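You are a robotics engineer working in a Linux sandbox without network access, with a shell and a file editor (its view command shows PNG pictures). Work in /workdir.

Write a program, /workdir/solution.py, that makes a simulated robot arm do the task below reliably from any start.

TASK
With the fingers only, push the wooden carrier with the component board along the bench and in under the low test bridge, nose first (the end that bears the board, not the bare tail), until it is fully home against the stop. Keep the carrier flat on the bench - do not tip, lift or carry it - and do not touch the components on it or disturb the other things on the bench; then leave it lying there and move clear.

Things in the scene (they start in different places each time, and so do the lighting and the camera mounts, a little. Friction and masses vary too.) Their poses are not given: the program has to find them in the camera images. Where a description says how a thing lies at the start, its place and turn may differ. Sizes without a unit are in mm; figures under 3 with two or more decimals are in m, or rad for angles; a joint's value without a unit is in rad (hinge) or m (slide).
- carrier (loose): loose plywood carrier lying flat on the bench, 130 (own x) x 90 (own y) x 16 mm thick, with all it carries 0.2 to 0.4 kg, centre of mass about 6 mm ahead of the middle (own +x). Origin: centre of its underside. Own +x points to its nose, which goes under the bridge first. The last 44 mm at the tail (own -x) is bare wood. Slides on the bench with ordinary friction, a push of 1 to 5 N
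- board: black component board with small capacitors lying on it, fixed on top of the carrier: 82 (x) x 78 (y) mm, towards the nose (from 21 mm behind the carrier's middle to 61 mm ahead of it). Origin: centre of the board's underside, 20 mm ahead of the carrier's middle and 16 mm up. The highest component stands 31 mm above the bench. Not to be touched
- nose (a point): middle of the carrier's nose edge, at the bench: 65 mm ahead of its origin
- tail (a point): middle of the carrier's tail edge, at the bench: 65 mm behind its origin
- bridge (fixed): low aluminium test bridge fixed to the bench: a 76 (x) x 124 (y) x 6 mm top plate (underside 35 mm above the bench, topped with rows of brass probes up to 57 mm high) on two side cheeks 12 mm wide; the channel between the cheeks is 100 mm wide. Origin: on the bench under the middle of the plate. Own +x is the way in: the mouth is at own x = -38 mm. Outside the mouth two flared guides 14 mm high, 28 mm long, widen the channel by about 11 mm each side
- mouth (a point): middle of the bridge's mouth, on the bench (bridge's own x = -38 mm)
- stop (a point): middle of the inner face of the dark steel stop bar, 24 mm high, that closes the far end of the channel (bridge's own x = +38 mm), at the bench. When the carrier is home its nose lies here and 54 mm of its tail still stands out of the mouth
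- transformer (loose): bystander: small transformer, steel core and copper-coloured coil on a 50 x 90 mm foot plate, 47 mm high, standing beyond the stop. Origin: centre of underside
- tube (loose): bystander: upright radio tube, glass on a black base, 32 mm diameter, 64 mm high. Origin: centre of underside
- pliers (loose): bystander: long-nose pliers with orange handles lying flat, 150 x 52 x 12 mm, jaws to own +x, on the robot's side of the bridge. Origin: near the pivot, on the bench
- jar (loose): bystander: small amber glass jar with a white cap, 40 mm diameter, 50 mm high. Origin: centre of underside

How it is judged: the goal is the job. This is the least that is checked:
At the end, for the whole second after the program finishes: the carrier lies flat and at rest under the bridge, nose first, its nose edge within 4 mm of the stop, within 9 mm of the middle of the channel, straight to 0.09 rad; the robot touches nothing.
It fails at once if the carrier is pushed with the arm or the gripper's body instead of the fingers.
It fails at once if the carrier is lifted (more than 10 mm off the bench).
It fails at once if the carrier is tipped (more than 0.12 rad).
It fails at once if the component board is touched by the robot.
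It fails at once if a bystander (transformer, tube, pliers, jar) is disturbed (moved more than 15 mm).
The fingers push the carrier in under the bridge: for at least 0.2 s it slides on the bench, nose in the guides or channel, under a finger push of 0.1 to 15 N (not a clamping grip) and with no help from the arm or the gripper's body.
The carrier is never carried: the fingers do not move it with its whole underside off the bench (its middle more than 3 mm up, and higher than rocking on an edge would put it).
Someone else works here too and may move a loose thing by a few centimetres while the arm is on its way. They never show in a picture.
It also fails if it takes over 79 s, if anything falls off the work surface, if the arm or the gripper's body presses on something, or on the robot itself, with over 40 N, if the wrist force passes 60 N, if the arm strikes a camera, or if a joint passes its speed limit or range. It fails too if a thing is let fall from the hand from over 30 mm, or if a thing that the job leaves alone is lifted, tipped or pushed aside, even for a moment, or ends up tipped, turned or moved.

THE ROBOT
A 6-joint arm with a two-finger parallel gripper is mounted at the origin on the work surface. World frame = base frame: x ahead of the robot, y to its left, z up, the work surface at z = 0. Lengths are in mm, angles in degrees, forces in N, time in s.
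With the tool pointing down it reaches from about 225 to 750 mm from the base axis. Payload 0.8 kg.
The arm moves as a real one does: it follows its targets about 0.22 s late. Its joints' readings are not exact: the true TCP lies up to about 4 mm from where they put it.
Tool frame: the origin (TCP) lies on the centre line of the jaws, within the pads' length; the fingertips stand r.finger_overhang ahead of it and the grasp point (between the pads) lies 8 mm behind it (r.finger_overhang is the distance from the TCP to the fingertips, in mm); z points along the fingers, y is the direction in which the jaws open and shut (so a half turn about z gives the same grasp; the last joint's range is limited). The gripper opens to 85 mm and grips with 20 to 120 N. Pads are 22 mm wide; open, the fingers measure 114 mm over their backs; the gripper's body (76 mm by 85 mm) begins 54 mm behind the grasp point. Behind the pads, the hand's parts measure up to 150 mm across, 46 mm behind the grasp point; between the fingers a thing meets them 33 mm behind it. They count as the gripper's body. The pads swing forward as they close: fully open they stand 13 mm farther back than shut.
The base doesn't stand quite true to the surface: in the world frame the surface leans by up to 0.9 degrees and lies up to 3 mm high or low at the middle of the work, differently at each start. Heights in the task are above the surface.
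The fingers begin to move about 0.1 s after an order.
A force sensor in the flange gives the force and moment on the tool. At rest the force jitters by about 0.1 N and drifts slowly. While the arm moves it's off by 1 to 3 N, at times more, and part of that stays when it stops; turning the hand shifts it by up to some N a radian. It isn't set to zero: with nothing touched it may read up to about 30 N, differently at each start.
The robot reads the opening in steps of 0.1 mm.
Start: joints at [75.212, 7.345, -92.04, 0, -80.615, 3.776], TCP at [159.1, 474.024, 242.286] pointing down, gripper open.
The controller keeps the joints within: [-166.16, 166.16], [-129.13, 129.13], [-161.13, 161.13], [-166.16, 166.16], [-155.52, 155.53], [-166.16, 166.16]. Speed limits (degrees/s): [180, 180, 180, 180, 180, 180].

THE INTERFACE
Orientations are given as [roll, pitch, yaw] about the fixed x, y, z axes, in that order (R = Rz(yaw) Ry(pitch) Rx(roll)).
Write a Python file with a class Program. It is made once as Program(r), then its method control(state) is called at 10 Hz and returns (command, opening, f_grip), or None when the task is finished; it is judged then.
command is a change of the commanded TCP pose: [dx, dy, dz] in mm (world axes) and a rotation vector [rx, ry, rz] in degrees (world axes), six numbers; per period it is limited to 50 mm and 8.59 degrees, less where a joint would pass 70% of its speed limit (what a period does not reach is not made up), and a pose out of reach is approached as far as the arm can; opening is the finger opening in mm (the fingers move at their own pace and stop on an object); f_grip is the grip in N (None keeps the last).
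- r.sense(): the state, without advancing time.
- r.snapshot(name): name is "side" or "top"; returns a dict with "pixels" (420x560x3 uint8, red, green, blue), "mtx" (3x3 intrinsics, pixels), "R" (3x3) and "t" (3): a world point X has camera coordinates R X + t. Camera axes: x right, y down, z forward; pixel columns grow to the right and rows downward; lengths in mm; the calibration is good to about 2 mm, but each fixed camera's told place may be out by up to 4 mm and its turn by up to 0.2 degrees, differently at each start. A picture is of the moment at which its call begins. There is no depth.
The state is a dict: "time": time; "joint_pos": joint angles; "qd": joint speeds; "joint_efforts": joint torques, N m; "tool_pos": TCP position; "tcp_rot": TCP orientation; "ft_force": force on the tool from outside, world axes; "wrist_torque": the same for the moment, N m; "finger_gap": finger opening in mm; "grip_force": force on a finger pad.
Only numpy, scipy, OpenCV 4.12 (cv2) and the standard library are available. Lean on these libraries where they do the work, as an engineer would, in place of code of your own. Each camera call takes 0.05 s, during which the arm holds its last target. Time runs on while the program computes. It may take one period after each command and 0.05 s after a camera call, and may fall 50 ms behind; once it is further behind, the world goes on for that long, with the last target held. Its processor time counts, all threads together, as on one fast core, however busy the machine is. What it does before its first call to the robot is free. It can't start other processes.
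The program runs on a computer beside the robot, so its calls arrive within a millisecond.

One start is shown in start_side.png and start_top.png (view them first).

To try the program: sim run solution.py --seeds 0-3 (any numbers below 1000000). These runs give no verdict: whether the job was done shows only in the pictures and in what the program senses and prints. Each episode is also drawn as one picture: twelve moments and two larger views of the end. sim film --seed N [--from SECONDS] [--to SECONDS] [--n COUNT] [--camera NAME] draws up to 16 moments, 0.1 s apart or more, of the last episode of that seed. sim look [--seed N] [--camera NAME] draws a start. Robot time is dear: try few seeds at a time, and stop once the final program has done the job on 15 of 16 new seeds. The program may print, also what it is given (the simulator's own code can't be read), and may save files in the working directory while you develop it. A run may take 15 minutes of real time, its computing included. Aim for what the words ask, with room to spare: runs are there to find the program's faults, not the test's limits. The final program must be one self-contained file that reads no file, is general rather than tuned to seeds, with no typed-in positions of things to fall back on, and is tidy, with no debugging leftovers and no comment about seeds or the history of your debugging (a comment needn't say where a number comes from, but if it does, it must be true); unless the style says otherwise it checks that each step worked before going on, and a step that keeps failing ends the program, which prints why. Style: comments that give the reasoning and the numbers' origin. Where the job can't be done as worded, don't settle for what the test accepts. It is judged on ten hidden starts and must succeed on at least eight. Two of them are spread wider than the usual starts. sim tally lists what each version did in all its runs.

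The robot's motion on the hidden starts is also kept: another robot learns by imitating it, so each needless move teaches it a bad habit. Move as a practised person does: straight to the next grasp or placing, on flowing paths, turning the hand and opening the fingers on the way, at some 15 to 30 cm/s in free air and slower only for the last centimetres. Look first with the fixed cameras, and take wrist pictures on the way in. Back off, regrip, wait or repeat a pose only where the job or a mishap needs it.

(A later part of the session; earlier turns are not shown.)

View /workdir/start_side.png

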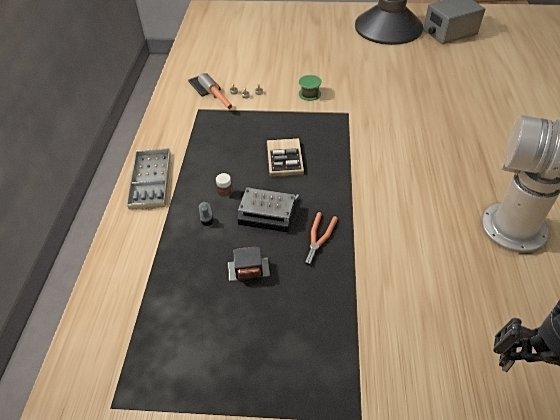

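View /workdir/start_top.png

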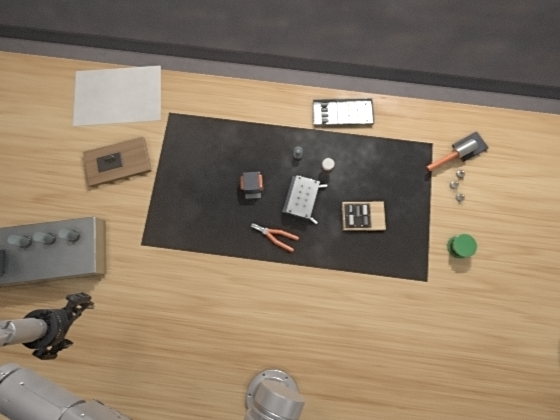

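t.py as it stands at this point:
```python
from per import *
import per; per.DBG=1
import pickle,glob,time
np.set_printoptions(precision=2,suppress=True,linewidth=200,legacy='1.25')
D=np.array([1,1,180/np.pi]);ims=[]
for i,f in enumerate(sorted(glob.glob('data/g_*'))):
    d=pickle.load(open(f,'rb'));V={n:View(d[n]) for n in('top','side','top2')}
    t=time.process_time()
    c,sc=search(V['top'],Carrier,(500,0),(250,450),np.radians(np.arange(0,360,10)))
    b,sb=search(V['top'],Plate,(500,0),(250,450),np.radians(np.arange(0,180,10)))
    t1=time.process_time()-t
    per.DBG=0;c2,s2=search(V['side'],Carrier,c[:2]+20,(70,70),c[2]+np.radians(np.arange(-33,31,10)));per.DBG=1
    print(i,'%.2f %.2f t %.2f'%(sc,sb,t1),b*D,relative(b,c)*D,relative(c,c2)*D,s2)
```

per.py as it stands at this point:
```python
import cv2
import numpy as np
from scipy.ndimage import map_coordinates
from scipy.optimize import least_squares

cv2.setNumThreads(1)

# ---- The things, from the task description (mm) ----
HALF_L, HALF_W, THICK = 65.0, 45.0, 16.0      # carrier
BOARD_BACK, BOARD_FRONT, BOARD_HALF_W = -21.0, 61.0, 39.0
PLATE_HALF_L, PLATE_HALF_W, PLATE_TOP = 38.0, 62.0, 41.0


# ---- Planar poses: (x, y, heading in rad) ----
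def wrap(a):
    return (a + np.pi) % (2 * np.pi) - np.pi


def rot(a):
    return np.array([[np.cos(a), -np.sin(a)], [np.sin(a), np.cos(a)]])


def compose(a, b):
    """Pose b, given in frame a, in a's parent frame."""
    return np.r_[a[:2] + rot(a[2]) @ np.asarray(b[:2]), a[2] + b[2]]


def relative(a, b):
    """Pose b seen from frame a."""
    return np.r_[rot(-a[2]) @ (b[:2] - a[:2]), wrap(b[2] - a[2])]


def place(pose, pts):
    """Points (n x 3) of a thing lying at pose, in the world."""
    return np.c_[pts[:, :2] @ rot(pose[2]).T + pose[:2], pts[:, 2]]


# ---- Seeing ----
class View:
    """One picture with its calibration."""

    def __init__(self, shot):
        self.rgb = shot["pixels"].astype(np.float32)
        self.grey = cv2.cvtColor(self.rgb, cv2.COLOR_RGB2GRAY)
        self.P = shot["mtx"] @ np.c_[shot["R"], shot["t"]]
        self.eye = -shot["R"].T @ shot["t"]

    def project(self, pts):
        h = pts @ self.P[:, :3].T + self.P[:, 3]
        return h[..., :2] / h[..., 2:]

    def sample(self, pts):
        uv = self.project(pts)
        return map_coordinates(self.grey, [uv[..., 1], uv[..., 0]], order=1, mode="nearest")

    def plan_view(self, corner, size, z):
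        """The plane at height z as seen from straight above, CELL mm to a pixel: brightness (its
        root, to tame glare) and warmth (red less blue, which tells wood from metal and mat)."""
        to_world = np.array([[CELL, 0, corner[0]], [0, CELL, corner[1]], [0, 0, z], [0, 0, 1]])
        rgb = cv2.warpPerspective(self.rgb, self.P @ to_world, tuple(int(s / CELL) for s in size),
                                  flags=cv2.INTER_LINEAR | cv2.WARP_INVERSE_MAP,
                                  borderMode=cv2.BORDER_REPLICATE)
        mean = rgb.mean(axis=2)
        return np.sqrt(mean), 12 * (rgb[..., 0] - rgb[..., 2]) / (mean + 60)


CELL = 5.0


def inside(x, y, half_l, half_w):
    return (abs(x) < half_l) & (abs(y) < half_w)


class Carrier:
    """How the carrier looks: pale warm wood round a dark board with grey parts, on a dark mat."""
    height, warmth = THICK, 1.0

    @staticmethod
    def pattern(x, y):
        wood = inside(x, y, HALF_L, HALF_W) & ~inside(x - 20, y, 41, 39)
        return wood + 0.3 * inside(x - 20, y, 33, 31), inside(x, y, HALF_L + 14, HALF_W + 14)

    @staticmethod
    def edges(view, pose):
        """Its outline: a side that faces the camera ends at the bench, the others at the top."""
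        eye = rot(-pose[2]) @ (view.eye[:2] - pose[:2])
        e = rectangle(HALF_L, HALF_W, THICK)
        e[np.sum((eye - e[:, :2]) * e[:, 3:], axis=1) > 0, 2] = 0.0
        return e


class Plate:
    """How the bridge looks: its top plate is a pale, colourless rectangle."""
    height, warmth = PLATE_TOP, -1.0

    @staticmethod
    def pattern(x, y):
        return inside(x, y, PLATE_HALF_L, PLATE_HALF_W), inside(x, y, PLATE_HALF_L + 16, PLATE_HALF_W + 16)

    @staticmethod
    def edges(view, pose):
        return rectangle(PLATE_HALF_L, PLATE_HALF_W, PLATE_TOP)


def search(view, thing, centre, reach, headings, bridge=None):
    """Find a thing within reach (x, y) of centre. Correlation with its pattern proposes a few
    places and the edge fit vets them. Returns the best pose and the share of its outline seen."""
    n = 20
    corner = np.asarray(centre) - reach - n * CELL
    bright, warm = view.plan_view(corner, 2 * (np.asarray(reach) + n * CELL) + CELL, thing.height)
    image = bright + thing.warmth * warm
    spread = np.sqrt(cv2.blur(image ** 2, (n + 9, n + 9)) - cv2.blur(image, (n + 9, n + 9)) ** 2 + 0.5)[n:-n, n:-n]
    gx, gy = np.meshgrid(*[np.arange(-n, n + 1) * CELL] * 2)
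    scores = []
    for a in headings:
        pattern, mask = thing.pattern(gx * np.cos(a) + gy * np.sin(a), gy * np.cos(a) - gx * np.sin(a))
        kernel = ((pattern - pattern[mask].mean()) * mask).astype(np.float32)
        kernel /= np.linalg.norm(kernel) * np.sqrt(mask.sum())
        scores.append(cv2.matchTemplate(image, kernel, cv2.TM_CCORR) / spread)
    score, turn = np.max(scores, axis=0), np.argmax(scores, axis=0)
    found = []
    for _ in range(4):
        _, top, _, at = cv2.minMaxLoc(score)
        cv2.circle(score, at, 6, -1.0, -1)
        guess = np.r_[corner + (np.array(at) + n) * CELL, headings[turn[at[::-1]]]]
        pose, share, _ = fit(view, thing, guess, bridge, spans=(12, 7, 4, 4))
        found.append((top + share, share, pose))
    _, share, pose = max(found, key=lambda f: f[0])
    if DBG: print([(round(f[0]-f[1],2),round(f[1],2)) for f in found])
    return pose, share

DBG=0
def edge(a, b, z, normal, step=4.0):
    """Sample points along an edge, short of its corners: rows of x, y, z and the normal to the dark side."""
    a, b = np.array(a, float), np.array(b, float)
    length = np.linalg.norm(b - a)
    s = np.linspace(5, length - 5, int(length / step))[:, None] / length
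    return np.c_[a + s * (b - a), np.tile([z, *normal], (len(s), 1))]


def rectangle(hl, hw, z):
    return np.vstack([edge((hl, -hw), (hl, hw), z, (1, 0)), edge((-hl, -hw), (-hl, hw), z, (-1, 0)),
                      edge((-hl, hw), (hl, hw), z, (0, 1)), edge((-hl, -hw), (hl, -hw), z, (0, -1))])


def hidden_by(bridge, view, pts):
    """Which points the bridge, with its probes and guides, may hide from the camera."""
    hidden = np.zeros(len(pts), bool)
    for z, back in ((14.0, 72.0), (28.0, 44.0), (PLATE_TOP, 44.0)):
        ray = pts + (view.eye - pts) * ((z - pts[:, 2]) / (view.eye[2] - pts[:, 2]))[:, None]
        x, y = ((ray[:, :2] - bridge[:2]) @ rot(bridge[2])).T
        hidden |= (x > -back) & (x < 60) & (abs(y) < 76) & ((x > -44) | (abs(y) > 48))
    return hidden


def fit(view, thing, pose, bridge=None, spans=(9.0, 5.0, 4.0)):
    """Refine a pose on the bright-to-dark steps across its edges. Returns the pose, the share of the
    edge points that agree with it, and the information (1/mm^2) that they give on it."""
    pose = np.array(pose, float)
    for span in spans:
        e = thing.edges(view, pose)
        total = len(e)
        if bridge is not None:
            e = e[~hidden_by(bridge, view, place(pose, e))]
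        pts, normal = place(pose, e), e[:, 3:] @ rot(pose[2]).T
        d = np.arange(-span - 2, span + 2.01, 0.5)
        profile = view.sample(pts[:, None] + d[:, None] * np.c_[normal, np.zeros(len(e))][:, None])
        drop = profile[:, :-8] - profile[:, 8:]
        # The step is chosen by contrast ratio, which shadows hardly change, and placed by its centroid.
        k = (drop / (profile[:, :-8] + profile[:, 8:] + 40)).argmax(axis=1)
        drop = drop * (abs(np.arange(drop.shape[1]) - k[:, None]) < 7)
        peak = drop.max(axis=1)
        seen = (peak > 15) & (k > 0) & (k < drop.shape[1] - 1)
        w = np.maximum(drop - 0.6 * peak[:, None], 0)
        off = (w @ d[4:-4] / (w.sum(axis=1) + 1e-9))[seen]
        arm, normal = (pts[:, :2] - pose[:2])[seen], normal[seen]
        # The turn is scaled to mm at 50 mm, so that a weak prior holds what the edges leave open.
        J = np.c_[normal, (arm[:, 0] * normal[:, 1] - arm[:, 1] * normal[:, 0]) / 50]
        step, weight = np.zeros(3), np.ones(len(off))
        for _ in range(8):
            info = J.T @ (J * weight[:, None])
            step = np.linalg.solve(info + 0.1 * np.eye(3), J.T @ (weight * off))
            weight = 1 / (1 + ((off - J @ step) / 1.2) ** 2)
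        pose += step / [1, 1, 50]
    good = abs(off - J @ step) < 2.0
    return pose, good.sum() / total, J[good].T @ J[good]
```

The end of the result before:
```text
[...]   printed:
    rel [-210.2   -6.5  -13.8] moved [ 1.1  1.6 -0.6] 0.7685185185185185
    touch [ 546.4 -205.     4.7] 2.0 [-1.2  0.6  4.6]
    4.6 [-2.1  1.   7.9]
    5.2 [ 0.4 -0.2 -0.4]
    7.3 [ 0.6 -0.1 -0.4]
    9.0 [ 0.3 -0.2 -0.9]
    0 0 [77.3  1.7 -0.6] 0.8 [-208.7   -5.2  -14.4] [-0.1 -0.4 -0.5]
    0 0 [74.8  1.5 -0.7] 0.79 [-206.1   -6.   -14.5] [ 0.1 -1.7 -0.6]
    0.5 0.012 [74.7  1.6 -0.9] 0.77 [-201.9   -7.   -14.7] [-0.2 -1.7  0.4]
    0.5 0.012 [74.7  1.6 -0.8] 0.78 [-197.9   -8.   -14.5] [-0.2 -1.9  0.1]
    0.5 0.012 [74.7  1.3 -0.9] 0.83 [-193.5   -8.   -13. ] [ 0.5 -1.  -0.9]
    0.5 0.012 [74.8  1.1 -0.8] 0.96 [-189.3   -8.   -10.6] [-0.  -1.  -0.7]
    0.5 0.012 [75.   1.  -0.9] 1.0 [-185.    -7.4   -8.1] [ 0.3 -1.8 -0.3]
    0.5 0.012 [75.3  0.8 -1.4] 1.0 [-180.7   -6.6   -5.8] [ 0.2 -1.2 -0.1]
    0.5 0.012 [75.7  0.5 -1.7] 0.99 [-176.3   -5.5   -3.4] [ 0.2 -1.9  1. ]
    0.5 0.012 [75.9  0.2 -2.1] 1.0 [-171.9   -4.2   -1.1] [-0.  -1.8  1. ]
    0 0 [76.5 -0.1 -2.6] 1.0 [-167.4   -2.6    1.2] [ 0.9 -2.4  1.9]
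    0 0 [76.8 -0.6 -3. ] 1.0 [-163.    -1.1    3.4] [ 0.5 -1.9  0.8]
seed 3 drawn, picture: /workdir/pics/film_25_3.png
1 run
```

```bash
cd /workdir; cat > plan.py <<'E'
from per import *
# ---- Steering a two-finger push ----
COM = 6.0
GYRATION2 = 1500.0
MAX_SLIP, MAX_LEVER, MAX_CURVE = 0.45, 36.0, 0.025
STEPS = 14
HOME_X = 38.0 - HALF_L
FLANK = np.array([(x, y) for x in np.linspace(-HALF_L, HALF_L, 14) for y in (-HALF_W, HALF_W)])

def roll_out(start, slip, curve, ds):
    heading = start[2] + np.cumsum(curve, axis=-1) * ds
    mid = heading - curve * ds / 2
    com = complex(*start[:2]) + COM * np.exp(1j * start[2]) + np.cumsum((1 + 1j * slip) * np.exp(1j * mid), axis=-1) * ds
    return com - COM * np.exp(1j * heading), heading

def clearance(pos, heading):
    p = pos[..., None] + np.exp(1j * heading)[..., None] * (FLANK[:, 0] + 1j * FLANK[:, 1])
    return np.interp(p.real, [-270, -70, -66, -38], [461, 61, 61, 50]) - abs(p.imag)

def plan_push(start, last=(0,0), guess=None, rounds=25):
    ds = max(-70 - start[0], 45) / STEPS
    def residuals(v):
        slip, curve = v[:, :STEPS] * MAX_SLIP, v[:, STEPS:] * MAX_CURVE
        lever = (GYRATION2 * curve + (HALF_L + COM) * slip) / MAX_LEVER
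        pos, heading = roll_out(start, slip, curve, ds)
        use = np.c_[v, lever]
        swing = np.c_[np.full(len(v), last[0] - 82 * last[1]), slip - 82 * curve]
        return np.c_[use, 0.7*swing, 25 * np.maximum(abs(use) - 0.9, 0), 1.2*np.diff(swing),
                     0.5*np.maximum(5 - clearance(pos, heading), 0).reshape(len(v), -1),
                     0.5 * pos[:, -1].imag, 40 * heading[:, -1]]
    def jacobian(v):
        r = residuals(v + 1e-4 * np.eye(len(v) + 1, len(v), -1))
        return (r[1:] - r[0]).T / 1e-4
    v = least_squares(lambda v: residuals(v[None])[0], np.zeros(2*STEPS) if guess is None else guess, jacobian, method="lm",x_scale=1.0, max_nfev=rounds, ftol=1e-3).x
    v=np.clip(v,-1,1)
    pos,h=roll_out(start, v[:STEPS] * MAX_SLIP, v[STEPS:] * MAX_CURVE, ds)
    return v,pos,h,clearance(pos,h).min()
if __name__=='__main__':
    import time
    for x in (-150,-170,-190,-210):
        print('x',x,' y=0..80')
        for th in (-35,-20,-10,0,10,20,35):
            t=time.process_time();o=[]
            for y in range(0,81,10):
                s=np.array([x,y,np.radians(th)]);v,p,h,c=plan_push(s)
                c0=clearance(np.array(complex(x,y)),np.array(s[2])).min()
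                o.append('%5.1f%s'%(c,'*' if c0<0 else ' '))
            print('%4d'%th,*o,'%.0f ms'%((time.process_time()-t)/9*1e3))
E
OMP_NUM_THREADS=1 OPENBLAS_NUM_THREADS=1 python3 plan.py
```

```text
x -150  y=0..80
 -35 -26.7  -27.9    4.4    4.3    4.3    4.2    4.1    1.5*  -5.1* 11 ms
 -20   4.2    4.6    4.6    4.5    4.5    0.4*  -7.2* -16.6* -26.6* 10 ms
 -10   4.7    4.8    4.6    4.3   -3.6  -11.3* -21.2* -31.3* -41.3* 10 ms
   0   5.0    4.7    4.5   -4.3   -7.7  -17.7* -27.7* -37.7* -48.0* 10 ms
  10   4.7    4.7   -4.1   -9.0  -19.2  -29.4  -39.3* -49.2* -59.1* 10 ms
  20   4.4    1.7   -5.7  -14.3  -24.3  -35.5  -46.0  -55.6* -64.9* 13 ms
  35 -26.7  -30.3  -32.7  -56.3  -59.3  -57.8  -61.1  -70.2* -78.5* 18 ms
x -170  y=0..80
 -35 -25.4    4.7    4.5    4.6    4.6    4.4    4.4    4.3    4.6  14 ms
 -20   4.7    4.8    4.7    4.6    4.6    4.5    4.5    3.8    3.0  9 ms
 -10   4.9    4.9    4.7    4.6    4.5    4.5    3.0   -0.1   -8.7  10 ms
   0   5.0    4.8    4.7    4.6    4.5    1.0   -5.6  -12.9  -23.1  9 ms
  10   4.9    4.7    4.4    2.5    2.0   -7.3  -16.2  -26.4  -37.8  12 ms
  20   4.7    4.3    4.3   -3.2   -5.6  -13.4  -23.7  -34.2  -44.8  12 ms
  35 -25.4  -29.8  -38.6  -10.0  -20.0  -30.7  -40.5  -52.6  -66.8  19 ms
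x -190  y=0..80
 -35   4.7    4.8    4.8    4.7    4.7    4.6    4.6    4.3    4.8  14 ms
 -20   4.8    4.9    4.8    4.8    4.6    4.6    4.6    4.4    4.7  8 ms
 -10   4.9    4.9    4.8    4.7    4.6    4.6    4.5    4.4    4.7  8 ms
   0   5.0    4.9    4.7    4.6    4.5    4.6    4.5    4.2    4.6  8 ms
  10   4.9    4.8    4.7    4.5    4.4    4.5    4.2    4.1   -0.6  11 ms
  20   4.8    4.7    4.6    4.5    4.3    3.8    1.0   -6.0  -15.7  15 ms
  35   4.7    4.6    4.5    4.2   -2.3   -9.1  -18.3  -28.2  -38.5  19 ms
x -210  y=0..80
 -35   4.6    4.8    4.9    4.9    4.8    4.7    4.7    4.6    4.7  13 ms
 -20   4.8    4.9    4.9    4.8    4.8    4.7    4.6    4.6    4.6  10 ms
 -10   4.9    4.9    4.9    4.7    4.6    4.7    4.6    4.5    4.6  8 ms
   0   5.0    4.9    4.8    4.7    4.6    4.6    4.5    4.5    4.6  8 ms
  10   4.9    4.8    4.7    4.6    4.5    4.6    4.5    4.4    4.7  9 ms
  20   4.8    4.7    4.6    4.5    4.5    4.5    4.4    4.6    4.6  12 ms
  35   4.6    4.5    4.5    4.6    4.4    4.0    4.5    3.5   -0.3  19 ms
```

```bash
cd /workdir; cat > solution.py <<'E'
"""Push the carrier nose first under the test bridge, up to the stop.

Two spread fingers on one face of the carrier hold its heading as long as the hand does not turn or
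swerve too sharply, so the carrier can be steered like a trolley. The program
  1. finds bridge and carrier with both cameras,
  2. swings the hand down behind the tail, watching in case someone moves the carrier,
  3. steers it into the channel in one push, replanning from the side camera (the wrist blocks the
     top one), and feels for the stop,
  4. backs off and checks that it is home.
Only if the carrier lies too far aside to be steered in does a push on its flank come first.

Lengths are in mm, angles in rad, forces in N. A planar pose is (x, y, heading), a hand pose
(x, y, z, yaw) with the fingers straight down.
"""
import cv2
import numpy as np
from scipy.ndimage import map_coordinates
from scipy.optimize import least_squares

# The things, from the task description.
HALF_L, HALF_W, THICK = 65.0, 45.0, 16.0                   # carrier
COM = 6.0                                                  # its centre of mass, ahead of the middle
PARTS_TOP = 31.0                                           # its highest component
PLATE_HALF_L, PLATE_HALF_W, PLATE_TOP = 38.0, 62.0, 41.0   # top plate of the bridge
HOME_X = PLATE_HALF_L - HALF_L                             # carrier at the stop, in the bridge's frame
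GUIDE_X = -PLATE_HALF_L - 28.0                             # tips of the guides
LAST_JOINT_RANGE = np.radians(166.0)

# The hand.
DT = 0.1
GAP = 64.0        # wide for leverage, yet both pads stay on the 90 mm tail if the aim is 12 mm out
HALF_PAD = 11.0   # the push is made with the pads' edges, half their width ahead of the TCP
TIP_SETBACK = 6.0  # the tips stand 13 mm back when fully open; at GAP about this much
TIP_HEIGHT = 5.5  # low on the 16 mm edge: brushing the bench is harmless, riding over the wood is not
STANDOFF = 17.0   # landing room: some 6 mm of camera error and 4 mm of arm error, with a margin

# Speeds in mm/s.
AIR_SPEED, LANDING_SPEED, PUSH_SPEED, SEAT_SPEED = 290.0, 50.0, 75.0, 12.0
AIR_ACCEL, PUSH_ACCEL = 600.0, 200.0
TURN_LENGTH = 230.0   # a radian of turn counts as this much path: 72 deg/s at most, of 86 allowed

# Force changes that count; the sensor wanders by 1 to 3 N while the arm moves.
BENCH_FORCE, STOP_FORCE, JAM_FORCE = 4.0, 4.0, 12.0

# What a two-finger push can do. In trials the carrier kept to the fingers at 0.025 rad/mm and at a
# sideways drift of 0.4, and began to slip at a drift of 0.5 combined with 0.012 rad/mm.
MAX_DRIFT, MAX_CURVE = 0.45, 0.025
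MAX_LEVER = GAP / 2 + 4   # the line of force must pass between the pads
GYRATION2 = 1500.0        # lever per unit of curvature; 130^2 / 12 for even support, rounded up

CELL = 5.0        # mm per pixel in the coarse search
LOOK_EVERY = 3    # periods between pictures: each one holds the arm's target for 0.05 s
MAX_STROKES = 5

# The faces that can be pushed, as the hand's pose in the carrier's frame (x is the way it pushes).
TAIL = np.array([-HALF_L - HALF_PAD, 0.0, 0.0])
LEFT = np.array([0.0, HALF_W + HALF_PAD, -np.pi / 2])
RIGHT = np.array([0.0, -HALF_W - HALF_PAD, np.pi / 2])


class Failure(Exception):
    """The job cannot go on; the message says why."""


# ---------------------------------------------------------------- planar poses

def wrap(a):
    return (a + np.pi) % (2 * np.pi) - np.pi


def rot(a):
    return np.array([[np.cos(a), -np.sin(a)], [np.sin(a), np.cos(a)]])


def compose(a, b):
    """Pose b, given in frame a, in a's parent frame."""
    return np.r_[a[:2] + rot(a[2]) @ np.asarray(b[:2]), a[2] + b[2]]


def relative(a, b):
    """Pose b seen from frame a."""
    return np.r_[rot(-a[2]) @ (b[:2] - a[:2]), wrap(b[2] - a[2])]


def inverse(a):
    return relative(a, np.zeros(3))


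def distance(a, b):
    """How far apart two carrier poses are; a turn counts as the way the ends move."""
    return np.linalg.norm(relative(a, b) * [1, 1, HALF_L])


def place(pose, pts):
    """Points (rows x, y, z) of a thing that lies at pose, in the world."""
    return np.c_[pts[:, :2] @ rot(pose[2]).T + pose[:2], pts[:, 2]]


def inside(x, y, half_l, half_w):
    return (abs(x) < half_l) & (abs(y) < half_w)


# ---------------------------------------------------------------- seeing

class View:
    """One picture with its calibration."""

    def __init__(self, shot):
        self.rgb = shot["pixels"].astype(np.float32)
        self.grey = cv2.cvtColor(self.rgb, cv2.COLOR_RGB2GRAY)
        self.projection = shot["mtx"] @ np.c_[shot["R"], shot["t"]]
        self.eye = -shot["R"].T @ shot["t"]

    def sample(self, pts):
        """Brightness at world points."""
        h = pts @ self.projection[:, :3].T + self.projection[:, 3]
        return map_coordinates(self.grey, [h[..., 1] / h[..., 2], h[..., 0] / h[..., 2]],
                               order=1, mode="nearest")

    def from_above(self, corner, size, z):
        """The plane at height z as a map: brightness (its root, to tame glare) and warmth (red less
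        blue, which tells wood from metal and mat), scaled to about the same range."""
        to_world = np.array([[CELL, 0, corner[0]], [0, CELL, corner[1]], [0, 0, z], [0, 0, 1]])
        rgb = cv2.warpPerspective(self.rgb, self.projection @ to_world, tuple(int(s / CELL) for s in size),
                                  flags=cv2.INTER_LINEAR | cv2.WARP_INVERSE_MAP,
                                  borderMode=cv2.BORDER_REPLICATE)
        mean = rgb.mean(axis=2)
        return np.sqrt(mean), 12 * (rgb[..., 0] - rgb[..., 2]) / (mean + 60)


def outline(half_l, half_w, z):
    """Points every 4 mm round a rectangle, short of its corners: rows x, y, z, outward normal."""
    xs, ys = (np.linspace(5 - h, h - 5, int(h / 2)) for h in (half_l, half_w))
    return np.array([(s * half_l, y, z, s, 0) for s in (-1, 1) for y in ys]
                    + [(x, s * half_w, z, 0, s) for s in (-1, 1) for x in xs])


class Carrier:
    """How the carrier looks: pale warm wood round a dark board with grey parts, on a dark mat."""
    height, warmth = THICK, 1.0
    # Edges are picked mostly by contrast ratio, since the hand's shadow dims the wood.
    contrast_floor = 150.0

    @staticmethod
    def pattern(x, y):
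        """Expected brightness in the thing's own frame, and where it counts."""
        wood = inside(x, y, HALF_L, HALF_W) & ~inside(x - 20, y, 41, 39)
        return wood + 0.3 * inside(x - 20, y, 33, 31), inside(x, y, HALF_L + 14, HALF_W + 14)

    @staticmethod
    def edges(view, pose):
        """A side that faces the camera meets the mat at its foot, the others at their top."""
        eye = rot(-pose[2]) @ (view.eye[:2] - pose[:2])
        e = outline(HALF_L, HALF_W, THICK)
        e[np.sum((eye - e[:, :2]) * e[:, 3:], axis=1) > 0, 2] = 0.0
        return e


class Plate:
    """How the bridge looks: its top plate is a pale, colourless rectangle."""
    height, warmth = PLATE_TOP, -1.0
    # Edges are picked by plain difference; by ratio the foot of a dim cheek would win.
    contrast_floor = 1e4

    @staticmethod
    def pattern(x, y):
        return inside(x, y, PLATE_HALF_L, PLATE_HALF_W), inside(x, y, PLATE_HALF_L + 16, PLATE_HALF_W + 16)

    @staticmethod
    def edges(view, pose):
        return outline(PLATE_HALF_L, PLATE_HALF_W, PLATE_TOP)


def hidden_by(bridge, view, pts):
    """Which points have their line of sight through the plate or a guide, or within 6 mm of them."""
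    hidden = np.zeros(len(pts), bool)
    for z, back in ((THICK, GUIDE_X), (PLATE_TOP, -PLATE_HALF_L)):
        ray = pts + (view.eye - pts) * ((z - pts[:, 2]) / (view.eye[2] - pts[:, 2]))[:, None]
        x, y = ((ray[:, :2] - bridge[:2]) @ rot(bridge[2])).T
        hidden |= (x > back - 6) & (abs(y) < 76) & ((x > -PLATE_HALF_L - 6) | (abs(y) > 48))
    return hidden


def fit(view, thing, pose, bridge=None, spans=(12, 7, 4, 4)):
    """Refine a pose on the bright-to-dark steps across the thing's edges, looking less far to either
    side in each round. Returns the pose and the share of the whole outline that agrees with it."""
    pose = np.array(pose, float)
    for span in spans:
        e = thing.edges(view, pose)
        total = len(e)
        if bridge is not None:
            e = e[~hidden_by(bridge, view, place(pose, e))]
        pts, normal = place(pose, e), e[:, 3:] @ rot(pose[2]).T
        d = np.arange(-span - 2, span + 2.1, 0.5)
        profile = view.sample(pts[:, None] + d[:, None] * np.c_[normal, np.zeros(len(e))][:, None])
        inner, outer = profile[:, :-8], profile[:, 8:]   # 4 mm apart, some two pixels
        k = ((inner - outer) / (inner + outer + thing.contrast_floor)).argmax(axis=1)
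        drop = (inner - outer) * (abs(np.arange(inner.shape[1]) - k[:, None]) < 7)
        peak = drop.max(axis=1)
        seen = (peak > 15) & (k > 0) & (k < inner.shape[1] - 1)   # pixel noise is about 2 levels
        crest = np.maximum(drop - 0.6 * peak[:, None], 0)[seen]
        offset = crest @ d[4:-4] / crest.sum(axis=1)
        arm, normal = (pts[:, :2] - pose[:2])[seen], normal[seen]
        jac = np.c_[normal, (arm[:, 0] * normal[:, 1] - arm[:, 1] * normal[:, 0]) / HALF_L]
        # A robust loss drops shadow edges; a weak prior holds what the visible edges leave open.
        jac, offset = np.r_[jac, 0.3 * np.eye(3)], np.r_[offset, np.zeros(3)]
        found = least_squares(lambda s: jac @ s - offset, np.linalg.lstsq(jac, offset, rcond=None)[0],
                              lambda s: jac.copy(), loss="cauchy", f_scale=1.2, xtol=1e-2, max_nfev=10)
        pose += found.x / [1, 1, HALF_L]
    return pose, np.sum(abs(found.fun[:-3]) < 2.0) / total


def search(view, thing, centre, reach, headings, bridge=None, candidates=4):
    """Find a thing within reach (x, y) of centre. Correlation with its pattern proposes places and
    the edge fit vets them. Returns the best pose and the share of its outline that was seen."""
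    n = 20   # half the pattern's size, in cells
    margin = np.asarray(reach) + n * CELL
    corner = np.asarray(centre) - margin
    bright, warm = view.from_above(corner, 2 * margin + CELL, thing.height)
    image = bright + thing.warmth * warm
    variance = cv2.blur(image ** 2, (29, 29)) - cv2.blur(image, (29, 29)) ** 2   # over the thing's size
    spread = np.sqrt(variance + 0.5)[n:-n, n:-n]
    gx, gy = np.meshgrid(*[np.arange(-n, n + 1) * CELL] * 2)
    scores = []
    for a in headings:
        pattern, mask = thing.pattern(gx * np.cos(a) + gy * np.sin(a), gy * np.cos(a) - gx * np.sin(a))
        kernel = ((pattern - pattern[mask].mean()) * mask).astype(np.float32)
        kernel /= np.linalg.norm(kernel) * np.sqrt(mask.sum())
        scores.append(cv2.matchTemplate(image, kernel, cv2.TM_CCORR) / spread)
    score, turn = np.max(scores, axis=0), np.argmax(scores, axis=0)
    found = []
    for _ in range(candidates):
        _, top, _, at = cv2.minMaxLoc(score)
        cv2.circle(score, at, 6, -1.0, -1)
        guess = np.r_[corner + (np.array(at) + n) * CELL, headings[turn[at[::-1]]]]
        pose, share = fit(view, thing, guess, bridge)
        found.append((top + share, pose, share))
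    return max(found, key=lambda f: f[0])[1:]


# ---------------------------------------------------------------- planning (in the bridge's frame)

STEPS = 14
FLANKS = np.array([complex(x, y) for x in np.linspace(-HALF_L, HALF_L, 14) for y in (-HALF_W, HALF_W)])


def roll_out(start, face, drift, curve, ds):
    """The carrier's positions (complex) and headings when, in steps of ds, its centre of mass moves
    away from the pushed face, drifts to the left by drift * ds and turns by curve * ds."""
    heading = start[2] + np.cumsum(curve, axis=-1) * ds
    moves = (1 + 1j * drift) * np.exp(1j * (heading - curve * ds / 2 + face[2])) * ds
    com = complex(*start[:2]) + COM * np.exp(1j * start[2]) + np.cumsum(moves, axis=-1)
    return com - COM * np.exp(1j * heading), heading


def lever(face, drift, curve):
    """How far from the middle of the fingers such a move needs its line of force, as a share of the
    most they can give (quasi-static pushing, with an elliptical limit surface)."""
    com = relative(face, np.array([COM, 0, 0]))
    return (GYRATION2 * curve + (com[0] - HALF_PAD) * drift - com[1]) / MAX_LEVER


def clearance(pos, heading):
    """Room between the carrier's flanks and the funnel: 50 mm half width at the mouth, 61 mm at the
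    guides' tips, and before those a wide flare that keeps the nose off the tips and the bystanders."""
    p = pos[..., None] + np.exp(1j * heading)[..., None] * FLANKS
    return np.interp(p.real, [GUIDE_X - 204, GUIDE_X - 4, GUIDE_X, -PLATE_HALF_L], [461, 61, 61, 50]) - abs(p.imag)


def tail_swing(drift, curve):
    """Sideways travel of the hand at the tail for each mm that the carrier advances."""
    return drift + (TAIL[0] - COM) * curve


class Steering:
    """The gentlest push on the tail that brings the carrier from start into the channel, straight and
    clear of the walls. Given the previous plan, it carries on smoothly from that."""

    def __init__(self, start, previous=None):
        # Plan until the nose is 30 mm into the channel, and never less than 45 mm ahead.
        ds = max(-PLATE_HALF_L - HALF_L + 30 - start[0], 45.0) / STEPS
        last_swing = tail_swing(previous.drift, previous.curve) if previous else 0.0

        def residuals(v):
            drift, curve = v[:, :STEPS] * MAX_DRIFT, v[:, STEPS:] * MAX_CURVE
            pos, heading = roll_out(start, TAIL, drift, curve, ds)
            effort = np.c_[v, lever(TAIL, drift, curve)]
            swing = np.c_[np.full(len(v), last_swing), tail_swing(drift, curve)]
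            return np.c_[effort, 25 * np.maximum(abs(effort) - 0.9, 0),   # stay well within the hold
                         0.7 * swing, 1.2 * np.diff(swing),               # no needless or sudden swerves
                         0.5 * np.maximum(5 - clearance(pos, heading), 0).reshape(len(v), -1),
                         0.5 * pos[:, -1].imag, 40 * heading[:, -1]]      # end centred and straight

        def jacobian(v):
            r = residuals(v + 1e-4 * np.eye(len(v) + 1, len(v), -1))
            return (r[1:] - r[0]).T / 1e-4

        guess = previous.controls if previous else np.zeros(2 * STEPS)
        found = least_squares(lambda v: residuals(v[None])[0], guess, jacobian, method="lm",
                              x_scale=1.0, ftol=1e-3, max_nfev=25)
        self.controls = np.clip(found.x, -1, 1)
        drift, curve = self.controls[:STEPS] * MAX_DRIFT, self.controls[STEPS:] * MAX_CURVE
        self.drift, self.curve = drift[0], curve[0]
        self.room = clearance(*roll_out(start, TAIL, drift, curve, ds)).min()


def plan_flank_push(start, face):
    """One arc (length, drift, curve) that brings the nose near the channel's axis, turns the carrier
    fairly straight and, if it lies close to the bridge, wins some run-up."""
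    def residuals(v):
        length, drift, curve = v[0], np.full(STEPS, v[1]), np.full(STEPS, v[2])
        pos, heading = roll_out(start, face, drift, curve, length / STEPS)
        nose = pos[-1] + HALF_L * np.exp(1j * heading[-1])
        return [nose.imag, 40 * heading[-1], 0.5 * max(nose.real - GUIDE_X + 50, 0), 0.15 * length,
                5 * v[1] / MAX_DRIFT, 100 * max(abs(lever(face, v[1], v[2])) - 0.8, 0),
                3 * max(3 - clearance(pos, heading)[STEPS // 2:].min(), 0)]

    return least_squares(residuals, [30.0, 0.0, 0.0], x_scale=[30, MAX_DRIFT, MAX_CURVE], max_nfev=20,
                         bounds=([8, -MAX_DRIFT, -MAX_CURVE], [150, MAX_DRIFT, MAX_CURVE])).x


def choose_face(carrier):
    """The tail if the carrier can be steered in from there, else the flank to which the nose is off."""
    nose = compose(carrier, [HALF_L, 0, 0])
    between_guides = nose[0] > GUIDE_X + 5 and abs(nose[1]) < 16
    if between_guides or Steering(carrier).room > 3.0:
        return TAIL
    return LEFT if nose[1] > 0 else RIGHT


class Flight:
    """A move through the air along a cubic Bezier curve of four hand poses, as fast as its bends allow."""

    def __init__(self, poses, speed, end_speed):
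        t = np.linspace(0, 1, 200)[:, None]
        self.path = np.hstack([(1 - t) ** 3, 3 * t * (1 - t) ** 2, 3 * t * t * (1 - t), t ** 3]) @ np.array(poses)
        steps = np.diff(self.path, axis=0) * [1, 1, 1, TURN_LENGTH]
        ds = np.linalg.norm(steps, axis=1) + 1e-9
        self.way = np.r_[0, np.cumsum(ds)]
        bend = np.linalg.norm(np.gradient(steps / ds[:, None], axis=0), axis=1) / ds
        limit = np.r_[np.clip(np.sqrt(AIR_ACCEL / (bend + 1e-9)), LANDING_SPEED, AIR_SPEED), end_speed]
        # Brake in time for every limit ahead.
        braking = 2 * AIR_ACCEL * self.way
        self.limit = np.sqrt(np.minimum.accumulate((limit ** 2 + braking)[::-1])[::-1] - braking)
        self.done, self.speed = 0.0, speed

    @property
    def left(self):
        return self.way[-1] - self.done

    def step(self):
        ahead = self.done + self.speed * DT / 2
        self.speed = min(self.speed + AIR_ACCEL * DT, np.interp(ahead, self.way, self.limit))
        self.done = min(self.done + self.speed * DT, self.way[-1])
        return np.array([np.interp(self.done, self.way, column) for column in self.path.T])


# ---------------------------------------------------------------- the job

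class Program:
    """The job is written as generators that yield one command for each period."""

    def __init__(self, r):
        self.r = r
        self.state = r.sense()
        self.target = np.r_[self.state["tool_pos"], np.radians(self.state["tcp_rot"][2])]
        self.velocity = np.zeros(4)
        self.forces = [self.state["ft_force"]]
        self.push_z = r.finger_overhang - TIP_SETBACK + TIP_HEIGHT
        self.half_turn = 0.0   # yaw less the pushing direction: either edge of the pads can push
        self.bridge = self.carrier = None
        self.side_shift = np.zeros(3)   # from the side camera's idea of the world to the best one
        self.steps = self.run()

    def control(self, state):
        self.state = state
        self.forces.append(state["ft_force"])
        return next(self.steps, None)

    def run(self):
        try:
            self.survey()
            for _ in range(MAX_STROKES):
                face = yield from self.approach()
                if face is TAIL:
                    if (yield from self.push_home()) and (yield from self.leave_if_home()):
                        print("The carrier is home.")
                        return
                else:
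                    yield from self.push_flank(face)
            raise Failure(f"the carrier is not home after {MAX_STROKES} pushes")
        except Failure as why:
            print("Giving up:", why)
            if self.target[2] < 80:
                flight = self.flight_away()
                while flight.left > 0:
                    yield self.move(flight.step())

    # ---- the hand

    def move(self, pose):
        change = pose - self.target
        self.target, self.velocity = pose, change / DT
        return [*change[:3], 0.0, 0.0, np.degrees(change[3])], GAP, None

    def hand_pose(self, planar, z):
        """The hand pose that pushes along planar's heading."""
        return np.r_[planar[:2], z, self.target[3] + wrap(planar[2] + self.half_turn - self.target[3])]

    def commanded(self):
        return self.target[[0, 1, 3]] - [0, 0, self.half_turn]

    def actual(self):
        return np.r_[self.state["tool_pos"][:2], np.radians(self.state["tcp_rot"][2]) - self.half_turn]

    def usual_force(self):
        """The reading over the last half second, as the zero for what comes next."""
        return np.median(self.forces[-6:], axis=0)

    def resistance(self, zero):
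        """Force against the pushing direction."""
        return -(rot(-self.actual()[2]) @ (self.forces[-1] - zero)[:2])[0]

    def ease_off(self):
        """Take the target back to just behind where the lagging arm is, so the force stops growing."""
        yield self.move(self.hand_pose(compose(self.actual(), [-2, 0, 0]), self.target[2]))
        self.velocity = np.r_[rot(self.commanded()[2]) @ [-LANDING_SPEED, 0], 0, 0]

    def choose_half_turn(self, planar):
        """The smaller turn of the hand, unless the last joint would lack 0.6 rad to steer with.
        With the tool down, that joint moves by the arm's swing less the hand's turn."""
        here = self.state["tool_pos"]
        swing = wrap(np.arctan2(planar[1], planar[0]) - np.arctan2(here[1], here[0]))
        costs = []
        for half_turn in (0.0, np.pi):
            turn = wrap(planar[2] + half_turn - np.radians(self.state["tcp_rot"][2]))
            joint = np.radians(self.state["joint_pos"][5]) + swing - turn
            costs.append((abs(joint) > LAST_JOINT_RANGE - 0.6, abs(turn), half_turn))
        self.half_turn = min(costs)[2]

    # ---- the eyes

    def survey(self):
        """Find both things anywhere in the arm's reach, and tie the two cameras together."""
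        top, side = View(self.r.snapshot("top")), View(self.r.snapshot("side"))
        area = (490.0, 0.0), (265.0, 500.0)
        bridge, bridge_share = search(top, Plate, *area, np.radians(np.arange(0, 180, 10)))
        carrier, carrier_share = search(top, Carrier, *area, np.radians(np.arange(0, 360, 10)))
        if relative(bridge, carrier)[0] > 0:   # the plate looks alike both ways; the mouth faces the carrier
            bridge[2] += np.pi
        from_side, side_share = search(side, Plate, bridge[:2], (15, 15), [bridge[2]], candidates=1)
        if min(bridge_share, side_share) < 0.6:
            raise Failure("cannot find the bridge in both pictures")
        if carrier_share < 0.6:
            raise Failure("cannot find the carrier")
        # Each camera is some mm out, but about equally for things near each other, so the carrier is
        # always measured against the bridge. The top one weighs more: the bench's height misleads it less.
        difference = np.r_[from_side[:2] - bridge[:2], wrap(from_side[2] - bridge[2])]
        self.bridge = bridge + difference * [1 / 3, 1 / 3, 1 / 2]
        self.side_shift = np.r_[(self.bridge - from_side)[:2], 0]
        self.carrier = carrier + np.r_[(self.bridge - bridge)[:2], 0]

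    def look_near(self, expected):
        """The carrier's pose if its outline shows near the expected one, else None. At the stop the
        bridge hides all but the tail, a quarter of the outline."""
        pose, share = fit(View(self.r.snapshot("side")), Carrier, expected - self.side_shift,
                          self.bridge - self.side_shift)
        needed = np.interp(relative(self.bridge, expected)[0], [-150, HOME_X], [0.4, 0.15])
        return pose + self.side_shift if share > needed else None

    def look_around(self):
        """The carrier's pose even if someone has moved it by some centimetres, or None."""
        if relative(self.bridge, self.carrier)[0] > GUIDE_X - HALF_L + 10:   # too hidden for the pattern
            return self.look_near(self.carrier)
        pose, share = search(View(self.r.snapshot("side")), Carrier, (self.carrier - self.side_shift)[:2],
                             (80, 80), self.carrier[2] + np.radians(np.arange(-40, 41, 10)),
                             self.bridge - self.side_shift, candidates=2)
        return pose + self.side_shift if share > 0.45 else None

    # ---- through the air

    def flight_to(self, face):
        """An arc from the present motion to a landing behind face, raised until it clears the carrier."""
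        landing = compose(compose(self.carrier, face), [-STANDOFF, 0, 0])
        self.choose_half_turn(landing)
        start, goal = self.target, self.hand_pose(landing, self.push_z + 6)   # the push does the last 6 mm
        span = np.linalg.norm((goal - start)[:2])
        onward = start + self.velocity * np.clip(span / 600, 0.15, 0.5)
        speed = np.linalg.norm(self.velocity * [1, 1, 1, TURN_LENGTH])
        descent = max(min(0.2 * span, 140.0), 0.5 * (start[2] - goal[2]))
        for lift in np.arange(0.0, 121.0, 15.0):
            up = np.array([0, 0, 1.0, 0])
            flight = Flight([start, onward + lift * up, goal + max(descent, lift) * up, goal], speed, LANDING_SPEED)
            if self.clears_carrier(flight.path):
                break
        return flight

    def clears_carrier(self, path):
        """Whether the fingers, wherever they are less than 15 mm above the components, keep 8 mm from
        the carrier, or at least come no closer than at the start."""
        corners = np.array([complex(x, y) for x in (-HALF_PAD, HALF_PAD) for y in (-46, -GAP / 2, GAP / 2, 46)])
        p = (path[:, 0] + 1j * path[:, 1])[:, None] + np.exp(1j * path[:, 3])[:, None] * corners
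        p = (p - complex(*self.carrier[:2])) * np.exp(-1j * self.carrier[2])
        room = np.maximum(abs(p.real) - HALF_L, abs(p.imag) - HALF_W).min(axis=1)
        low = path[:, 2] - self.push_z + TIP_HEIGHT < PARTS_TOP + 15
        return np.all(room[low] >= min(8.0, room[0] - 0.5 if low[0] else 8.0))

    def flight_away(self):
        """Back first, so that the pads do not drag the carrier's edge up, and then up and clear."""
        back = np.r_[rot(self.commanded()[2]) @ [-1, 0], 0, 0]
        start = self.target
        return Flight([start, start + 20 * back, start + 30 * back + [0, 0, 30, 0],
                       start + 35 * back + [0, 0, 100, 0]], 20.0, 30.0)

    def approach(self):
        """Land the fingers behind the face to be pushed, which is returned. The carrier is watched all
        the way; a jump counts once a second picture confirms it, since the arm may cross the view."""
        face = choose_face(relative(self.bridge, self.carrier))
        flight, planned_for = self.flight_to(face), self.carrier
        unseen, doubt, waited = 1, None, 0
        while flight.left > 0:
            # Do not come down on a carrier that has not just been seen where it is thought to be.
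            landing = flight.left < 70
            if landing and (unseen > 2 * LOOK_EVERY or (doubt is not None and self.velocity[2] <= 0)):
                waited, flight.speed = waited + 1, 0.0
                if waited > 20:
                    raise Failure("lost sight of the carrier")
                yield self.move(self.target)
            else:
                yield self.move(flight.step())
            if np.linalg.norm(self.forces[-1] - self.usual_force()) > 2 * JAM_FORCE:
                raise Failure("the hand ran into something")
            unseen += 1
            if unseen < LOOK_EVERY and doubt is None:
                continue
            seen = self.look_around()
            if seen is None:
                continue
            if distance(seen, self.carrier) > 8 and (doubt is None or distance(seen, doubt) > 4):
                doubt = seen
                continue
            self.carrier, unseen, doubt = seen, 0, None
            if distance(seen, planned_for) > 5:
                if distance(seen, planned_for) > 8:
                    face = choose_face(relative(self.bridge, seen))
                flight, planned_for = self.flight_to(face), seen
        return face

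    # ---- pushing

    def slide(self, planar, zero):
        """One period at pushing height, giving way upwards if the tips rub on a high bench. The rise is
        capped so that the tips cannot climb over the wood, whatever the sensor says."""
        lowest = self.r.finger_overhang - TIP_SETBACK + TIP_HEIGHT
        if self.forces[-1][2] - zero[2] > BENCH_FORCE:
            self.push_z = min(self.push_z + 1.0, lowest + 6.0)
        return self.move(self.hand_pose(planar, max(self.push_z, self.target[2] - 3.0)))

    def close_in(self, face, zero):
        """Move from the landing up to the face, and 2 mm on to be fairly sure of touching."""
        start, contact = self.commanded(), compose(compose(self.carrier, face), [2, 0, 0])
        way = relative(start, contact)
        n = max(round(np.linalg.norm(way[:2]) / (LANDING_SPEED * DT)), 1)
        for i in range(1, n + 1):
            yield self.slide(compose(start, way * i / n), zero)

    def advance(self, carrier, face, drift, curve, speed):
        """The carrier's pose one period on, with the hand moving at speed, and the step's length."""
        com = relative(face, np.array([COM, 0, 0]))
        ds = speed * DT / np.hypot(1 + com[1] * curve, drift - com[0] * curve)
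        pos, heading = roll_out(carrier, face, np.array([drift]), np.array([curve]), ds)
        return np.array([pos[0].real, pos[0].imag, heading[0]]), ds

    def push_flank(self, face):
        """Slide and turn the carrier towards the channel's axis. The next approach checks the result."""
        zero = self.usual_force()
        length, drift, curve = plan_flank_push(relative(self.bridge, self.carrier), face)
        yield from self.close_in(face, zero)
        while length > 0 and self.resistance(zero) < JAM_FORCE:
            speed = np.clip(4 * length, 30.0, LANDING_SPEED)
            carrier, ds = self.advance(compose(self.commanded(), inverse(face)), face, drift, curve, speed)
            length -= ds
            yield self.slide(compose(carrier, face), zero)
        yield from self.ease_off()
        self.carrier = compose(self.actual(), inverse(face))

    def push_home(self):
        """Steer the carrier in by its tail until the stop is felt. Returns whether it was."""
        zero = self.usual_force()
        yield from self.close_in(TAIL, zero)
        hold = inverse(TAIL)   # the carrier in the hand's frame; pictures correct it
        plan, speed, sliding = None, LANDING_SPEED, []
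        period, missed, trouble = 0, 0, None
        while trouble is None:
            period += 1
            reached = relative(self.bridge, compose(self.actual(), hold))
            # The arm lags, so contact is sure only after some periods; near the stop little shows.
            if period > LOOK_EVERY and period % LOOK_EVERY == 1 and reached[0] < HOME_X - 25:
                seen = self.look_near(compose(self.actual(), hold))
                if seen is not None and distance(relative(self.actual(), seen), hold) < 12:
                    hold, missed = hold + 0.7 * (relative(self.actual(), seen) - hold), 0
                else:
                    missed += 1
            carrier = relative(self.bridge, compose(self.commanded(), hold))
            plan = Steering(carrier, plan)

            resistance = self.resistance(zero)
            near_stop = reached[0] > HOME_X - 7
            if not near_stop:
                sliding.append(resistance)
            elif resistance > np.median(sliding[-6:] or [0.0]) + STOP_FORCE:
                break
            if resistance > JAM_FORCE:
                trouble = "the carrier jammed"
            elif missed > 1 or hold[0] < -TAIL[0] - 15:
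                trouble = "the carrier did not follow the fingers"
            elif plan.room < -4 and carrier[0] < GUIDE_X - HALF_L:
                trouble = "the nose would miss the guides"
            elif carrier[0] > HOME_X + 12:
                trouble = "no stop was felt"
            else:
                # The arm runs on for some 0.25 s after a touch, so slow down where one may come.
                cruise = PUSH_SPEED if plan.room > 2 else PUSH_SPEED / 2
                speed = min(speed + PUSH_ACCEL * DT, cruise, max(3.5 * (HOME_X - 1 - carrier[0]), SEAT_SPEED))
                carrier, _ = self.advance(carrier, TAIL, plan.drift, plan.curve, speed)
                yield self.slide(compose(compose(self.bridge, carrier), inverse(hold)), zero)
        self.carrier = compose(self.actual(), hold)
        if trouble:
            print("Push broken off:", trouble)
        yield from self.ease_off()
        return trouble is None

    def leave_if_home(self):
        """Start to move clear and check the carrier on the way. Returns whether it is home."""
        flight = self.flight_away()
        for _ in range(3):
            yield self.move(flight.step())
        seen = self.look_near(self.carrier)
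        if seen is None:
            raise Failure("the stop was felt, but the carrier's tail cannot be seen")
        self.carrier = seen
        x, y, heading = relative(self.bridge, seen)
        if abs(x - HOME_X) > 4 or abs(y) > 7 or abs(heading) > 0.07:
            print(f"Not home: {HOME_X - x:.1f} mm short, {y:.1f} mm aside, {heading:.2f} rad askew.")
            return False
        while flight.left > 0:
            yield self.move(flight.step())
        return True
E
cat > dbg_tail.py <<'E'

import pickle, time
np.set_printoptions(precision=1,suppress=True,linewidth=200,legacy='1.25')
D=np.array([1,1,180/np.pi])
class _R:
    def __init__(s,r,o): s.r=r;s.o=o;s.finger_overhang=r.finger_overhang
    def sense(s): return s.r.sense()
    def snapshot(s,n):
        sh=s.r.snapshot(n);s.o.pics.append((len(s.o.log),n,sh));return sh
Base=Program
class Program(Base):
    def __init__(s,r):
        s.log=[];s.pics=[];s.looks=[];s.cpu=[];super().__init__(_R(r,s))
    def survey(s):
        super().survey();print('bridge',s.bridge*D,'rel',relative(s.bridge,s.carrier)*D,'shift',s.side_shift[:2]);s.c0=s.carrier
    def approach(s):
        f=yield from super().approach();print('landed t=%.1f'%s.state['time'],'face',f[2]*57.3,'half',s.half_turn,'rel',relative(s.bridge,s.carrier)*D,'room %.1f'%Steering(relative(s.bridge,s.carrier)).room);return f
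    def look_near(s,e):
        p=super().look_near(e);s.looks.append((s.state['time'],'near',None if p is None else (relative(s.bridge,p)*D,relative(s.actual(),p)*D)));return p
    def look_around(s):
        p=super().look_around();s.looks.append((s.state['time'],'around',None if p is None else relative(s.bridge,p)*D))
        if p is None or distance(p,s.carrier)>5: print('  look',s.looks[-1],s.state['tool_pos'])
        return p
    def control(s,st):
        t=time.process_time();c=super().control(st);s.cpu.append(time.process_time()-t)
        s.log.append((st,s.target.copy()))
        if c is None:
            N=[l[2] for l in s.looks if l[1]=='near']
            print('final',relative(s.bridge,s.carrier)*D,'z',s.push_z,'cpu %.2f %.2f'%(s.cpu[0],max(s.cpu[1:])),'q6 %.0f'%max(abs(l[0]['joint_pos'][5]) for l in s.log),'miss',sum(n is None for n in N))
            print('hold',*[n[1] for n in N[:-1] if n is not None])
            pickle.dump(dict(log=s.log,pics=s.pics,looks=s.looks,bridge=s.bridge,shift=s.side_shift),open('data/r_%d_%d.pkl'%tuple(s.bridge[:2]),'wb'))
        return c
E
cat > t.py <<'E'
from solution import *
import pickle,glob,time
np.set_printoptions(precision=2,suppress=True,linewidth=200,legacy='1.25')
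D=np.array([1,1,180/np.pi])
class R:
    finger_overhang=11
    def __init__(s,d):s.d=d
    def sense(s):return s.d['state']
    def snapshot(s,n):return s.d[n]
for i,f in enumerate(sorted(glob.glob('data/g_*'))):
    p=Program(R(pickle.load(open(f,'rb'))));t=time.process_time();p.survey();t1=time.process_time();c=p.look_around();t2=time.process_time()
    sh=fit(View(p.r.d['side']),Carrier,c-p.side_shift)[1]
    print(i,'%.2f %.3f'%(t1-t,t2-t1),p.bridge*D,relative(p.bridge,p.carrier)*D,relative(p.carrier,c)*D,'%.2f'%sh,choose_face(relative(p.bridge,c))[2])
E
OMP_NUM_THREADS=1 python3 t.py; cat solution.py dbg_tail.py > dbg.py
```

```text
0 0.13 0.026 [568.02  93.13  80.43] [-188.39   14.86  -17.77] [ 2.11  0.73 -0.22] 0.79 0.0
1 0.11 0.018 [629.02  86.17  78.93] [-178.63   28.99    8.76] [0.97 0.59 0.34] 1.00 0.0
2 0.09 0.018 [552.63  99.6   91.5 ] [-209.8    -7.86  -13.42] [-2.32  0.49 -0.43] 0.74 0.0
3 0.09 0.019 [590.97  93.84 100.51] [-199.57   -4.52   -4.05] [-1.79  0.82  0.16] 1.00 0.0
4 0.09 0.023 [581.   233.8   83.77] [-201.5    25.86   13.19] [ 0.23  0.09 -0.23] 1.00 0.0
5 0.09 0.022 [534.07 215.65  84.79] [-211.88   -8.4   -18.38] [ 1.3  -0.34  0.19] 0.98 0.0
6 0.10 0.019 [489.81 138.53  87.47] [-171.04    9.85   -7.34] [-1.44  0.98  0.12] 0.97 0.0
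7 0.14 0.028 [605.69 186.28  80.41] [-187.15   -8.31  -13.28] [-1.36 -1.06  0.45] 1.00 0.0
8 0.14 0.031 [547.95 119.96  96.61] [-175.97   -7.46   -5.17] [-1.29  0.55 -0.06] 0.89 0.0
9 0.10 0.019 [555.83  56.71  81.94] [-191.17  -24.54   13.49] [ 0.66 -0.26  0.18] 0.99 0.0
10 0.08 0.020 [656.31  60.43  96.47] [-182.2    28.52   16.37] [-0.41  0.74  0.78] 0.72 0.0
11 0.09 0.020 [655.64   7.29  79.23] [-208.01   28.67  -15.  ] [-2.22 -0.18  0.11] 0.97 0.0
12 0.10 0.021 [605.37 233.49  82.62] [-200.74  -20.28  -15.7 ] [-1.12 -0.52  0.39] 0.71 0.0
13 0.09 0.020 [491.17 152.67  84.59] [-211.35   31.1   -19.75] [-1.5  -0.04 -0.18] 0.94 0.0
14 0.10 0.022 [515.97 145.91  98.19] [-186.24    1.37    8.92] [-2.2   2.21 -0.39] 0.99 0.0
15 0.10 0.021 [558.07 146.01  79.52] [-188.71  -25.97   -6.09] [ 1.96  2.25 -0.44] 0.53 0.0
16 0.08 0.020 [575.06 -45.58  86.9 ] [-204.02   -8.29    4.1 ] [-0.69  0.14  0.48] 0.93 0.0
17 0.10 0.018 [651.63  39.63  86.67] [-188.62  -33.91   14.01] [-2.57  0.51  0.15] 0.94 0.0
18 0.15 0.033 [546.93 122.1   80.3 ] [-171.14    3.39    3.18] [-0.25  0.25 -0.07] 0.96 0.0
19 0.16 0.032 [571.25 249.76  80.04] [-200.82   14.28    1.37] [0.19 0.61 0.06] 0.99 0.0
```

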